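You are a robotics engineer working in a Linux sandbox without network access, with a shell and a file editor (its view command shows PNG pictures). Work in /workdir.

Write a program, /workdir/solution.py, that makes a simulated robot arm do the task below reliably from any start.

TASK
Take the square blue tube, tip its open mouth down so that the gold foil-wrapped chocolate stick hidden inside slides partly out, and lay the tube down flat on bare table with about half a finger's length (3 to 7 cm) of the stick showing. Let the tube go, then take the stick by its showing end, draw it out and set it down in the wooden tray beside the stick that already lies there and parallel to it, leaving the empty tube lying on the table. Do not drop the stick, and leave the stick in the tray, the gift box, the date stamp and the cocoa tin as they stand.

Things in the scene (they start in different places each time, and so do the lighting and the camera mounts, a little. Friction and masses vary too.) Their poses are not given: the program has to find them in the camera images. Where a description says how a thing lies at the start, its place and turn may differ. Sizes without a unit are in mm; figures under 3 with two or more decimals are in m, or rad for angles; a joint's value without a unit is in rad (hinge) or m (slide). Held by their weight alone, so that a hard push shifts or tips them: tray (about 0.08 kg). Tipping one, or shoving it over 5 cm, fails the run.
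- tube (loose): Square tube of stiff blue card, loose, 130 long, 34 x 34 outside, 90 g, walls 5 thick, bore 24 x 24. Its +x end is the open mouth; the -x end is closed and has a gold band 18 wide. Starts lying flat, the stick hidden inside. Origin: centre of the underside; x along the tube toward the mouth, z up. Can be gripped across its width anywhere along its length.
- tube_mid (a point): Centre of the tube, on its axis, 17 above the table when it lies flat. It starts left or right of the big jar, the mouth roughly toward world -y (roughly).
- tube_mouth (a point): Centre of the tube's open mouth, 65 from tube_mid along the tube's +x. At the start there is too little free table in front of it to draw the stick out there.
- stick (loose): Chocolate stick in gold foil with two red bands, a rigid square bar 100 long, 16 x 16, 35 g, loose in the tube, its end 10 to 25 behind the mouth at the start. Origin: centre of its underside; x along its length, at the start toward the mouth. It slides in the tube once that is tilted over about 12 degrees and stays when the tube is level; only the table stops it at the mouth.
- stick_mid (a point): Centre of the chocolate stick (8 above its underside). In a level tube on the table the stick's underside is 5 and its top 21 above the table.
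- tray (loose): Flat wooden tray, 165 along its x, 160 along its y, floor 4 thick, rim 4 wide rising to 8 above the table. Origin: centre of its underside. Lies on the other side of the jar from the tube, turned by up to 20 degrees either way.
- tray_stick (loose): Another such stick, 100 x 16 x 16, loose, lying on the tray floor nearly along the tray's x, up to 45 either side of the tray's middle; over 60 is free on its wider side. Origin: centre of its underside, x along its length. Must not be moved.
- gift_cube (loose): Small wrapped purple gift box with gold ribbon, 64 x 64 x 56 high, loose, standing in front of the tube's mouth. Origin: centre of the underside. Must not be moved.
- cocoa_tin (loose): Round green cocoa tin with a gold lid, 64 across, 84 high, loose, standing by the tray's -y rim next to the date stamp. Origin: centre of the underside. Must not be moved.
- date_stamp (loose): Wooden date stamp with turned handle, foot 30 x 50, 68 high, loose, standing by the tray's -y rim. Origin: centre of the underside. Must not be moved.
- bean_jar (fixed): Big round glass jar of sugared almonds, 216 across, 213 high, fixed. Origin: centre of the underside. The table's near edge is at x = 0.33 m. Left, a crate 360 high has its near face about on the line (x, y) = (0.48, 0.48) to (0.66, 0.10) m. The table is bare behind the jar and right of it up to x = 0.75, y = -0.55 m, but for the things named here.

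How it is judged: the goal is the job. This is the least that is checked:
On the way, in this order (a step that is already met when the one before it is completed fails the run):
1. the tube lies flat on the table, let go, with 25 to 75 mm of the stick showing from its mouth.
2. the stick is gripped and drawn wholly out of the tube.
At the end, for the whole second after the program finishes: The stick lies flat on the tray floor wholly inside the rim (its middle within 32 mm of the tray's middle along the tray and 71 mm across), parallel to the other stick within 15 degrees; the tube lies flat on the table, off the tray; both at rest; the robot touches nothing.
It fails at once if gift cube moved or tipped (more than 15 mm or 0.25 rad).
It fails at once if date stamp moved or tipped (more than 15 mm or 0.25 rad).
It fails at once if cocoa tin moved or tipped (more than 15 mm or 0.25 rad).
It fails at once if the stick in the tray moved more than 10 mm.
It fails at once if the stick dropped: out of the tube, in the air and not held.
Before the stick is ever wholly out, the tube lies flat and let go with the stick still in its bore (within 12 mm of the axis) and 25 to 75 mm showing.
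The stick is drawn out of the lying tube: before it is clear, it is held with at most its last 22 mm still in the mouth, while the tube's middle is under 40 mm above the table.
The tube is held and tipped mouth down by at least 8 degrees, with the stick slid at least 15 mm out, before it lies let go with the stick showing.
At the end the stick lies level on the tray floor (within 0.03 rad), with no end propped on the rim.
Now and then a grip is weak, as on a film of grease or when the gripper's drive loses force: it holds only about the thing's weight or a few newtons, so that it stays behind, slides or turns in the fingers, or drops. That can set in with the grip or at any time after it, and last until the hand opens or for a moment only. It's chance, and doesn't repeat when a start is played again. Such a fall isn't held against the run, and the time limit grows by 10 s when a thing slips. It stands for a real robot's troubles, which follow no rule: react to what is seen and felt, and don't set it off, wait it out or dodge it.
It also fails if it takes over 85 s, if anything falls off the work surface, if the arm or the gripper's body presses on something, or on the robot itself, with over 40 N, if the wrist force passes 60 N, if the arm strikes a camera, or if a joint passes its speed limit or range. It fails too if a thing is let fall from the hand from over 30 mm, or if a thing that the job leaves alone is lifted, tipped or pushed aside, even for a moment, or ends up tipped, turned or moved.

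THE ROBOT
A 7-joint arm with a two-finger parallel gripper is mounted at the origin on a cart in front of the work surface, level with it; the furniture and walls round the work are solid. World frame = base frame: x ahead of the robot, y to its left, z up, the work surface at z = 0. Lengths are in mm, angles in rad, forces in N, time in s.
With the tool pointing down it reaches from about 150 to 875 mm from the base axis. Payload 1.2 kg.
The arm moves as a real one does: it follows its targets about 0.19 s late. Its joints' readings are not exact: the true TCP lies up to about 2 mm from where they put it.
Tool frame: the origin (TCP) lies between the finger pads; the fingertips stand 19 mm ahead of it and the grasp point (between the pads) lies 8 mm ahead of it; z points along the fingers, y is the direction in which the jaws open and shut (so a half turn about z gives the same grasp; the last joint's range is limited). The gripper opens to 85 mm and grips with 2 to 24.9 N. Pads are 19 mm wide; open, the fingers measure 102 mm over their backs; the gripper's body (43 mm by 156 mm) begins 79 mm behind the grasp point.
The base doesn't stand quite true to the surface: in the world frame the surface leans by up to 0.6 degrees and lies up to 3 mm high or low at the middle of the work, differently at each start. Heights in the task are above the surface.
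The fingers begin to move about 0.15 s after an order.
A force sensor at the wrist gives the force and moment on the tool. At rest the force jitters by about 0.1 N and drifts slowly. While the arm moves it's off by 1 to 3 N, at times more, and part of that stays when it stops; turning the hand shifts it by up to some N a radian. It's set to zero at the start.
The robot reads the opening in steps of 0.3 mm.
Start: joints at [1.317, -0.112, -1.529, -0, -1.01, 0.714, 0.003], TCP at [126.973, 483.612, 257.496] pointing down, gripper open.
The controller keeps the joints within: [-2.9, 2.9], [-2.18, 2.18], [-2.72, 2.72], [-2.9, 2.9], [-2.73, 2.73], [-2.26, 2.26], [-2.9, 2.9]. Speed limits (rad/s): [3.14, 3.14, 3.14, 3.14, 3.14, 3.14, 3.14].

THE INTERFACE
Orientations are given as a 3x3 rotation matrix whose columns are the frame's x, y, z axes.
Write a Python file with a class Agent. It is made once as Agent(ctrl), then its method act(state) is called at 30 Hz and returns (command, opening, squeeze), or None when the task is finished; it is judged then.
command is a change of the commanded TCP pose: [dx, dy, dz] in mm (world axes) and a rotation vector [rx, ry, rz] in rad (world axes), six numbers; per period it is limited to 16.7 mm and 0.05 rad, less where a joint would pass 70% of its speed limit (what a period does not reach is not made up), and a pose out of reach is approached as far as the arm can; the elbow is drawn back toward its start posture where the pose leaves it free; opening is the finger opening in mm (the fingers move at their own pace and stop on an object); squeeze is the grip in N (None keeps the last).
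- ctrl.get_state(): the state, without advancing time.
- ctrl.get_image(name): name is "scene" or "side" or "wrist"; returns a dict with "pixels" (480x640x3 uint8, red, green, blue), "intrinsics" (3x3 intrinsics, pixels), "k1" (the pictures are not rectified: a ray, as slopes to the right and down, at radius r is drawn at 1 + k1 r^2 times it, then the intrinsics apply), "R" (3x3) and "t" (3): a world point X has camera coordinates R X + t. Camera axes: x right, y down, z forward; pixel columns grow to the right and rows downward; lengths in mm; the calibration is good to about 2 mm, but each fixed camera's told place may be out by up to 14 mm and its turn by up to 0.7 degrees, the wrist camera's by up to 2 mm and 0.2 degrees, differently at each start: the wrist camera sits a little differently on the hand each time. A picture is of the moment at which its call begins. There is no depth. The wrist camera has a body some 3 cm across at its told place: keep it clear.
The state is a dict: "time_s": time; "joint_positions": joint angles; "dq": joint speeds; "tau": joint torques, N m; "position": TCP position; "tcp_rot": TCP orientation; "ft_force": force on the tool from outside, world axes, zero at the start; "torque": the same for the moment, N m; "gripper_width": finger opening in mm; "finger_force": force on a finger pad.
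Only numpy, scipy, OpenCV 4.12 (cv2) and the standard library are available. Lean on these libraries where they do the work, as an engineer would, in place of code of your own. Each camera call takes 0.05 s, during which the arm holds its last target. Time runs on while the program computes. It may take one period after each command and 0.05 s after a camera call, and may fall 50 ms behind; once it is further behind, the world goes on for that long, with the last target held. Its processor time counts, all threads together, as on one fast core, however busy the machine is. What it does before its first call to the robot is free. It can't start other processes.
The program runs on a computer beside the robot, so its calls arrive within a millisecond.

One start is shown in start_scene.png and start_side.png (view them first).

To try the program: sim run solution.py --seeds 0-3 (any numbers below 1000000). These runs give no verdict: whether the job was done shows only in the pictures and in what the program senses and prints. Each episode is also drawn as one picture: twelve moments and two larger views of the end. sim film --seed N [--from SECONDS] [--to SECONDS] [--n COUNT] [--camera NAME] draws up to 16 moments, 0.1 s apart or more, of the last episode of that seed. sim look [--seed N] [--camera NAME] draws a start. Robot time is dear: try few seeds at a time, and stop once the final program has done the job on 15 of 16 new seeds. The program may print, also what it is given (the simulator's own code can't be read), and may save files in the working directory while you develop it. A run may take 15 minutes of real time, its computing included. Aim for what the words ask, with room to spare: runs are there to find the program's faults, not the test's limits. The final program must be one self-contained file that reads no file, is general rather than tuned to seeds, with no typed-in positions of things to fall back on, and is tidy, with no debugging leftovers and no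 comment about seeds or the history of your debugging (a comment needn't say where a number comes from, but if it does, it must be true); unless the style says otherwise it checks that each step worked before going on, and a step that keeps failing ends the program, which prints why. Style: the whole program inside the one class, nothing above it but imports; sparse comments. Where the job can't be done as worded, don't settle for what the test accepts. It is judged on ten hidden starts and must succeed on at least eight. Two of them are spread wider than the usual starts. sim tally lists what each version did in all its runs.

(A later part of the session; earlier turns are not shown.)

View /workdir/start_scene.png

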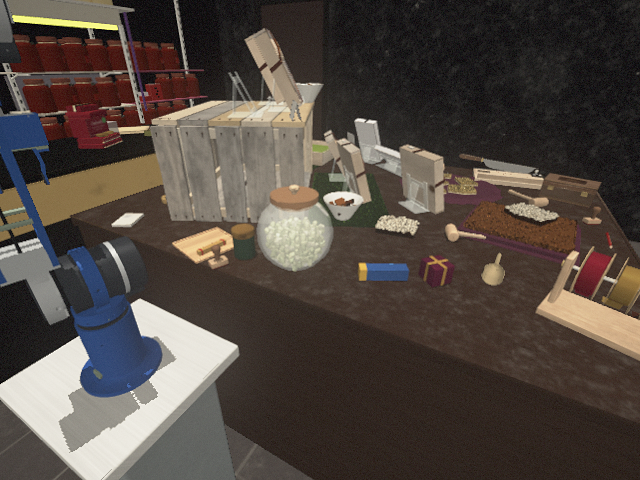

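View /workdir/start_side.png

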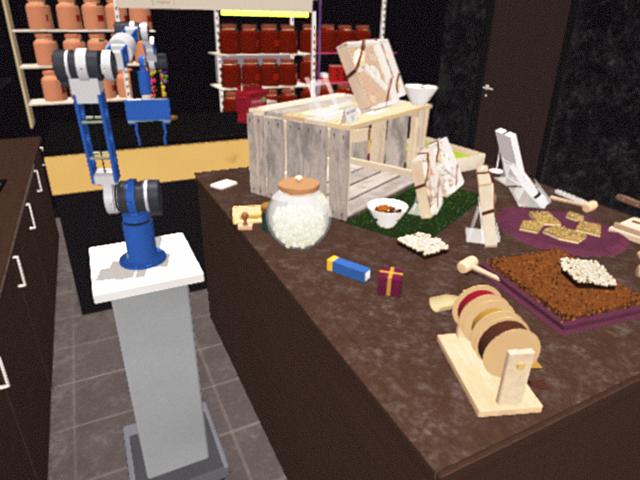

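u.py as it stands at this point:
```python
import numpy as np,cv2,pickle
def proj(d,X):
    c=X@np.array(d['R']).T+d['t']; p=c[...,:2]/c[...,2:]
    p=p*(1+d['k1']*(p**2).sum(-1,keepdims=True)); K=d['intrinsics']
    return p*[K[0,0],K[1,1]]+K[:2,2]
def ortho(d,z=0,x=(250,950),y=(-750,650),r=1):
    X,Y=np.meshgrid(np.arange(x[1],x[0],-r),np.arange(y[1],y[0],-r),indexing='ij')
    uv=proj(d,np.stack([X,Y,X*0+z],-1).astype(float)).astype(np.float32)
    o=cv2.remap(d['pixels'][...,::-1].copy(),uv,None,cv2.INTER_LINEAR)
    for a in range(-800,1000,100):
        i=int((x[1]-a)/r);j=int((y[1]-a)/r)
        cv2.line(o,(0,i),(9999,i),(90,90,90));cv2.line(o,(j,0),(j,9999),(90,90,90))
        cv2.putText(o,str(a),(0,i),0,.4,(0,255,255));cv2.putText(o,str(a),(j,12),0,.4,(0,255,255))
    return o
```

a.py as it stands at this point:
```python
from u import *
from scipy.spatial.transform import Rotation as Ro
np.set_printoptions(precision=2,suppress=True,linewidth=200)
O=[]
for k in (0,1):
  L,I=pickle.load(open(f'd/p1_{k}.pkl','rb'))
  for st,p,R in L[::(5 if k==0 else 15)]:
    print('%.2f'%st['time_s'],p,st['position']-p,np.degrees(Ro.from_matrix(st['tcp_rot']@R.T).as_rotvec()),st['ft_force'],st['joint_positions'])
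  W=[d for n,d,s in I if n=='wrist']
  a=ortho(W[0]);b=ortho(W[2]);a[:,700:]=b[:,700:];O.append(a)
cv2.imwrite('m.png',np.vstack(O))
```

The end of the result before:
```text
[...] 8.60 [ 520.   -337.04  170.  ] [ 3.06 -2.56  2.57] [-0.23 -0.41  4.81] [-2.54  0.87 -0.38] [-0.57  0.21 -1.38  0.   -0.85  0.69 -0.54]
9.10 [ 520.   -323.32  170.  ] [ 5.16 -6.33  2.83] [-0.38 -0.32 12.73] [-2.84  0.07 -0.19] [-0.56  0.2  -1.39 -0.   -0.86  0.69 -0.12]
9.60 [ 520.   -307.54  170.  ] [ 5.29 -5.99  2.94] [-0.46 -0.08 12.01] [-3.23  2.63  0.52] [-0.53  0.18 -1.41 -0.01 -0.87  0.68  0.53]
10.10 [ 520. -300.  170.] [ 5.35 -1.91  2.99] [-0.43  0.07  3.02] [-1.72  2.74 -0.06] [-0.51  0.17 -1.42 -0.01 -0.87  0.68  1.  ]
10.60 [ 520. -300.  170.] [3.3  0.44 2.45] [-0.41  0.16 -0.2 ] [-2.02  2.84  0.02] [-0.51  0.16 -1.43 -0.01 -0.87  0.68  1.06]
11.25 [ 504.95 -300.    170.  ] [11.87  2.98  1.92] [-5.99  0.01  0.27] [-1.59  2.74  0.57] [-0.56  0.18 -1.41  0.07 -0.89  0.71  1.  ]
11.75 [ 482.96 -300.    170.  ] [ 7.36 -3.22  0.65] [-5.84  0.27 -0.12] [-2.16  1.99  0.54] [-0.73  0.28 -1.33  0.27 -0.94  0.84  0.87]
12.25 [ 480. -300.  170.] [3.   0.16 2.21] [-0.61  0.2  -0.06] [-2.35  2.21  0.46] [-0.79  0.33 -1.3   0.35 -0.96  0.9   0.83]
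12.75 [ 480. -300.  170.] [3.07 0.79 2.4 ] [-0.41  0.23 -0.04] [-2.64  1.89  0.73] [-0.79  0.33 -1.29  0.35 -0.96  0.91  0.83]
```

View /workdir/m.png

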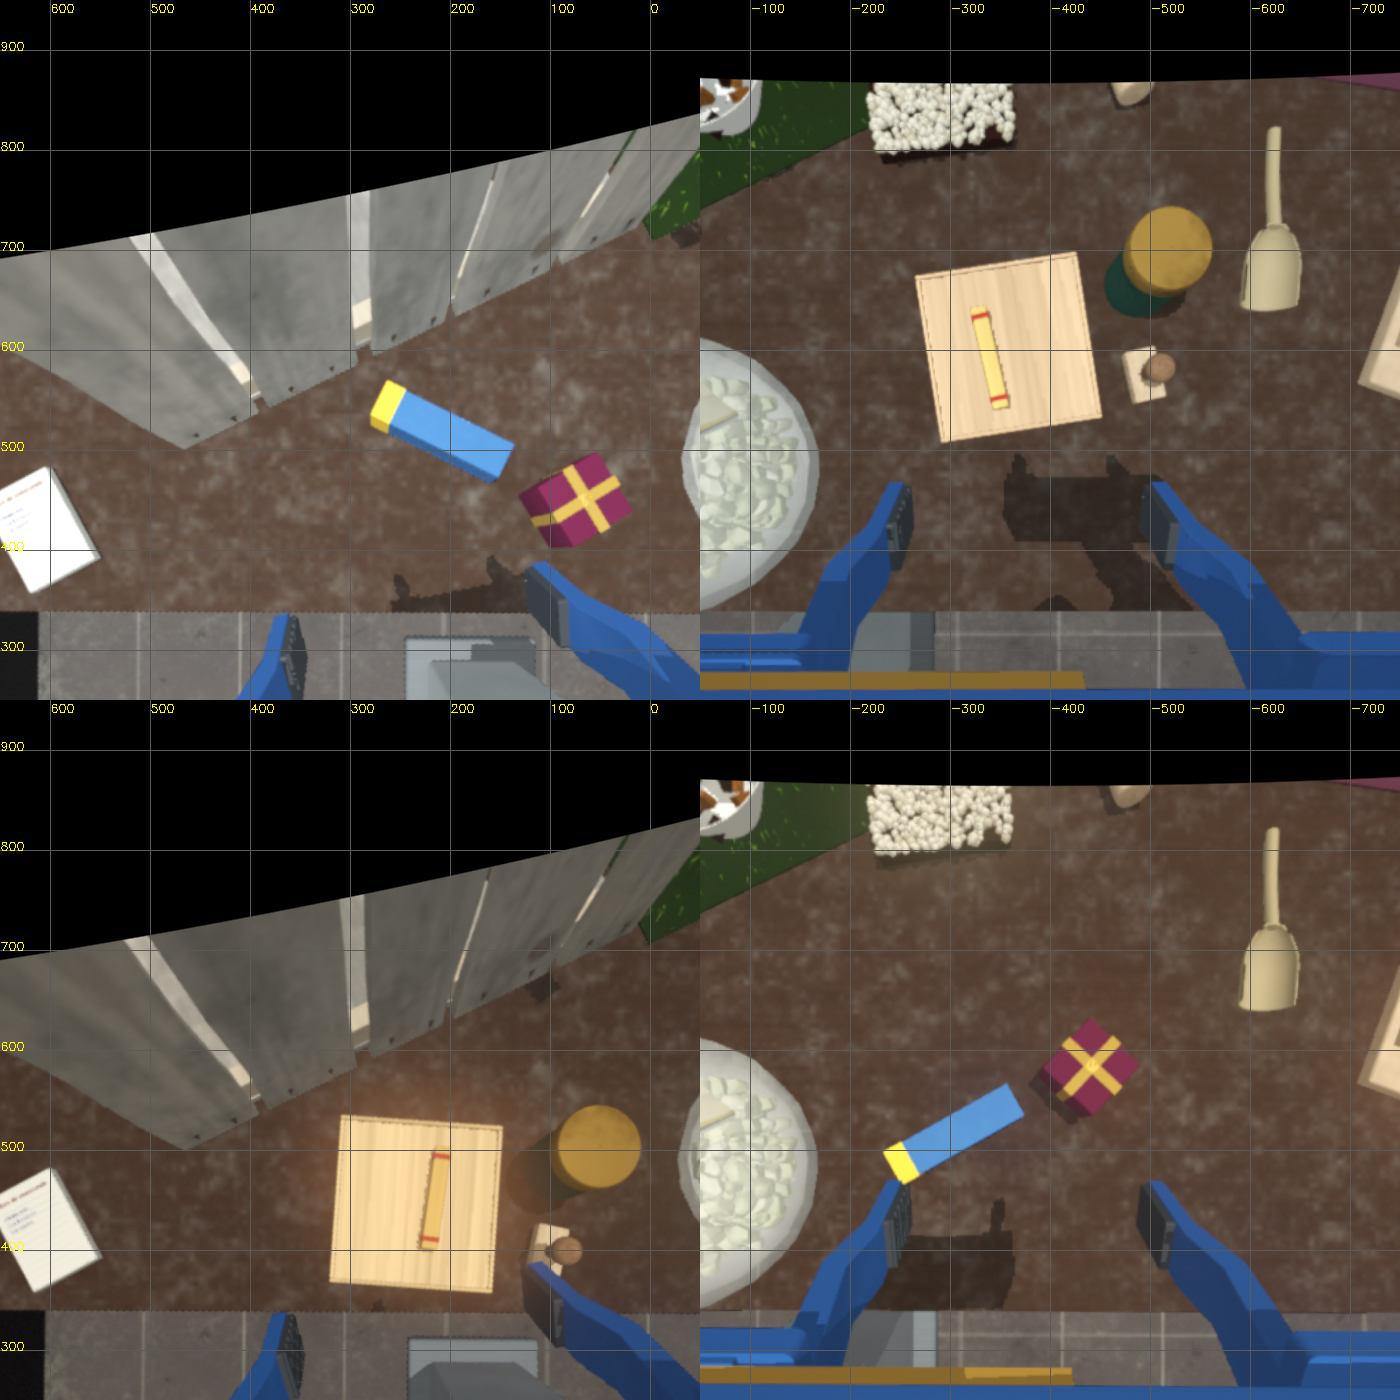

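```bash
cd /workdir; mkdir -p lk; for s in $(seq 0 11); do cp pics/look_$((s+1)).png lk/$s.png; done; for s in $(seq 12 39); do f=$(sim look --seed $s | awk '{print $2}'); cp $f lk/$s.png; done
cat > b.py <<'E'
from u import *
L,I=pickle.load(open('d/p1_1.pkl','rb')); d=I[0][1]; ref=d['pixels'][...,::-1].copy()
S=cv2.SIFT_create(); m=np.zeros((480,640),np.uint8); m[120:350,100:]=255
k0,f0=S.detectAndCompute(ref,m);O=[]
for s in range(40):
    im=cv2.imread(f'lk/{s}.png');k,f=S.detectAndCompute(im,m)
    M=[a for a,b in cv2.BFMatcher().knnMatch(f,f0,2) if a.distance<.75*b.distance]
    H,_=cv2.findHomography(np.float32([k[a.queryIdx].pt for a in M]),np.float32([k0[a.trainIdx].pt for a in M]),cv2.RANSAC,2)
    o=ortho(dict(d,pixels=cv2.warpPerspective(im,H,(640,480))[...,::-1]),10,(300,780),(-650,500),2.5)
    cv2.putText(o,str(s),(30,40),0,.8,(255,255,255),2);O.append(o)
cv2.imwrite('m.png',np.vstack([np.hstack(O[k:k+4]) for k in range(0,40,4)]))
for k in (0,1):
  L,I=pickle.load(open(f'd/p1_{k}.pkl','rb'));W=[d for n,d,s in I if n=='wrist']
  P=[[(0,390,180,'tube'),(0,349,148,'band'),(0,490,232,'gift'),(0,445,245,'giftside'),(0,200,360,'finger'),(1,360,170,'lid'),(2,440,110,'tinlid'),(2,410,150,'tin'),(3,320,94,'red'),(3,330,140,'gold'),(3,390,120,'tray'),(4,293,170,'redsh'),(4,260,177,'goldsh'),(4,280,145,'traysh'),(3,150,100,'table'),(3,540,170,'handle')],[(4,320,165,'tube'),(4,350,215,'tubesh'),(4,365,238,'bandsh'),(4,250,20,'gift'),(5,230,100,'tubeside'),(5,222,42,'bore'),(0,370,222,'gold'),(0,379,195,'red'),(0,330,210,'tray'),(4,150,200,'table'),(4,200,360,'finger')]][k]
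  for i,x,y,n in P: print(n,W[i]['pixels'][y,x],cv2.cvtColor(W[i]['pixels'],cv2.COLOR_RGB2HSV)[y,x])
E
python3 b.py
```

View /workdir/m.png

```text
tube [101 170 237] [105 146 237]
band [255 255 106] [ 30 149 255]
gift [145  55  97] [166 158 145]
giftside [95 37 65] [166 156  95]
finger [ 55  99 167] [108 171 167]
lid [196 161 118] [ 17 101 196]
tinlid [175 140  69] [ 20 154 175]
tin [31 55 49] [ 83 111  55]
red [214  66  58] [  2 186 214]
gold [251 226 137] [ 23 116 251]
tray [238 208 166] [ 18  77 238]
redsh [132  47  38] [  3 182 132]
goldsh [161 138  77] [ 22 133 161]
traysh [151 126  97] [ 16  91 151]
table [73 55 45] [11 98 73]
handle [154 120  91] [ 14 104 154]
tube [121 186 248] [105 131 248]
tubesh [119 185 248] [105 133 248]
bandsh [113 172 233] [105 131 233]
gift [172  76 103] [172 142 172]
tubeside [ 85 140 199] [106 146 199]
bore [191 196 204] [108  16 204]
gold [236 194 113] [ 20 133 236]
red [222 158  93] [ 15 148 222]
tray [252 218 161] [ 19  92 252]
table [103  75  62] [ 10 102 103]
finger [ 46  80 131] [108 165 131]
```

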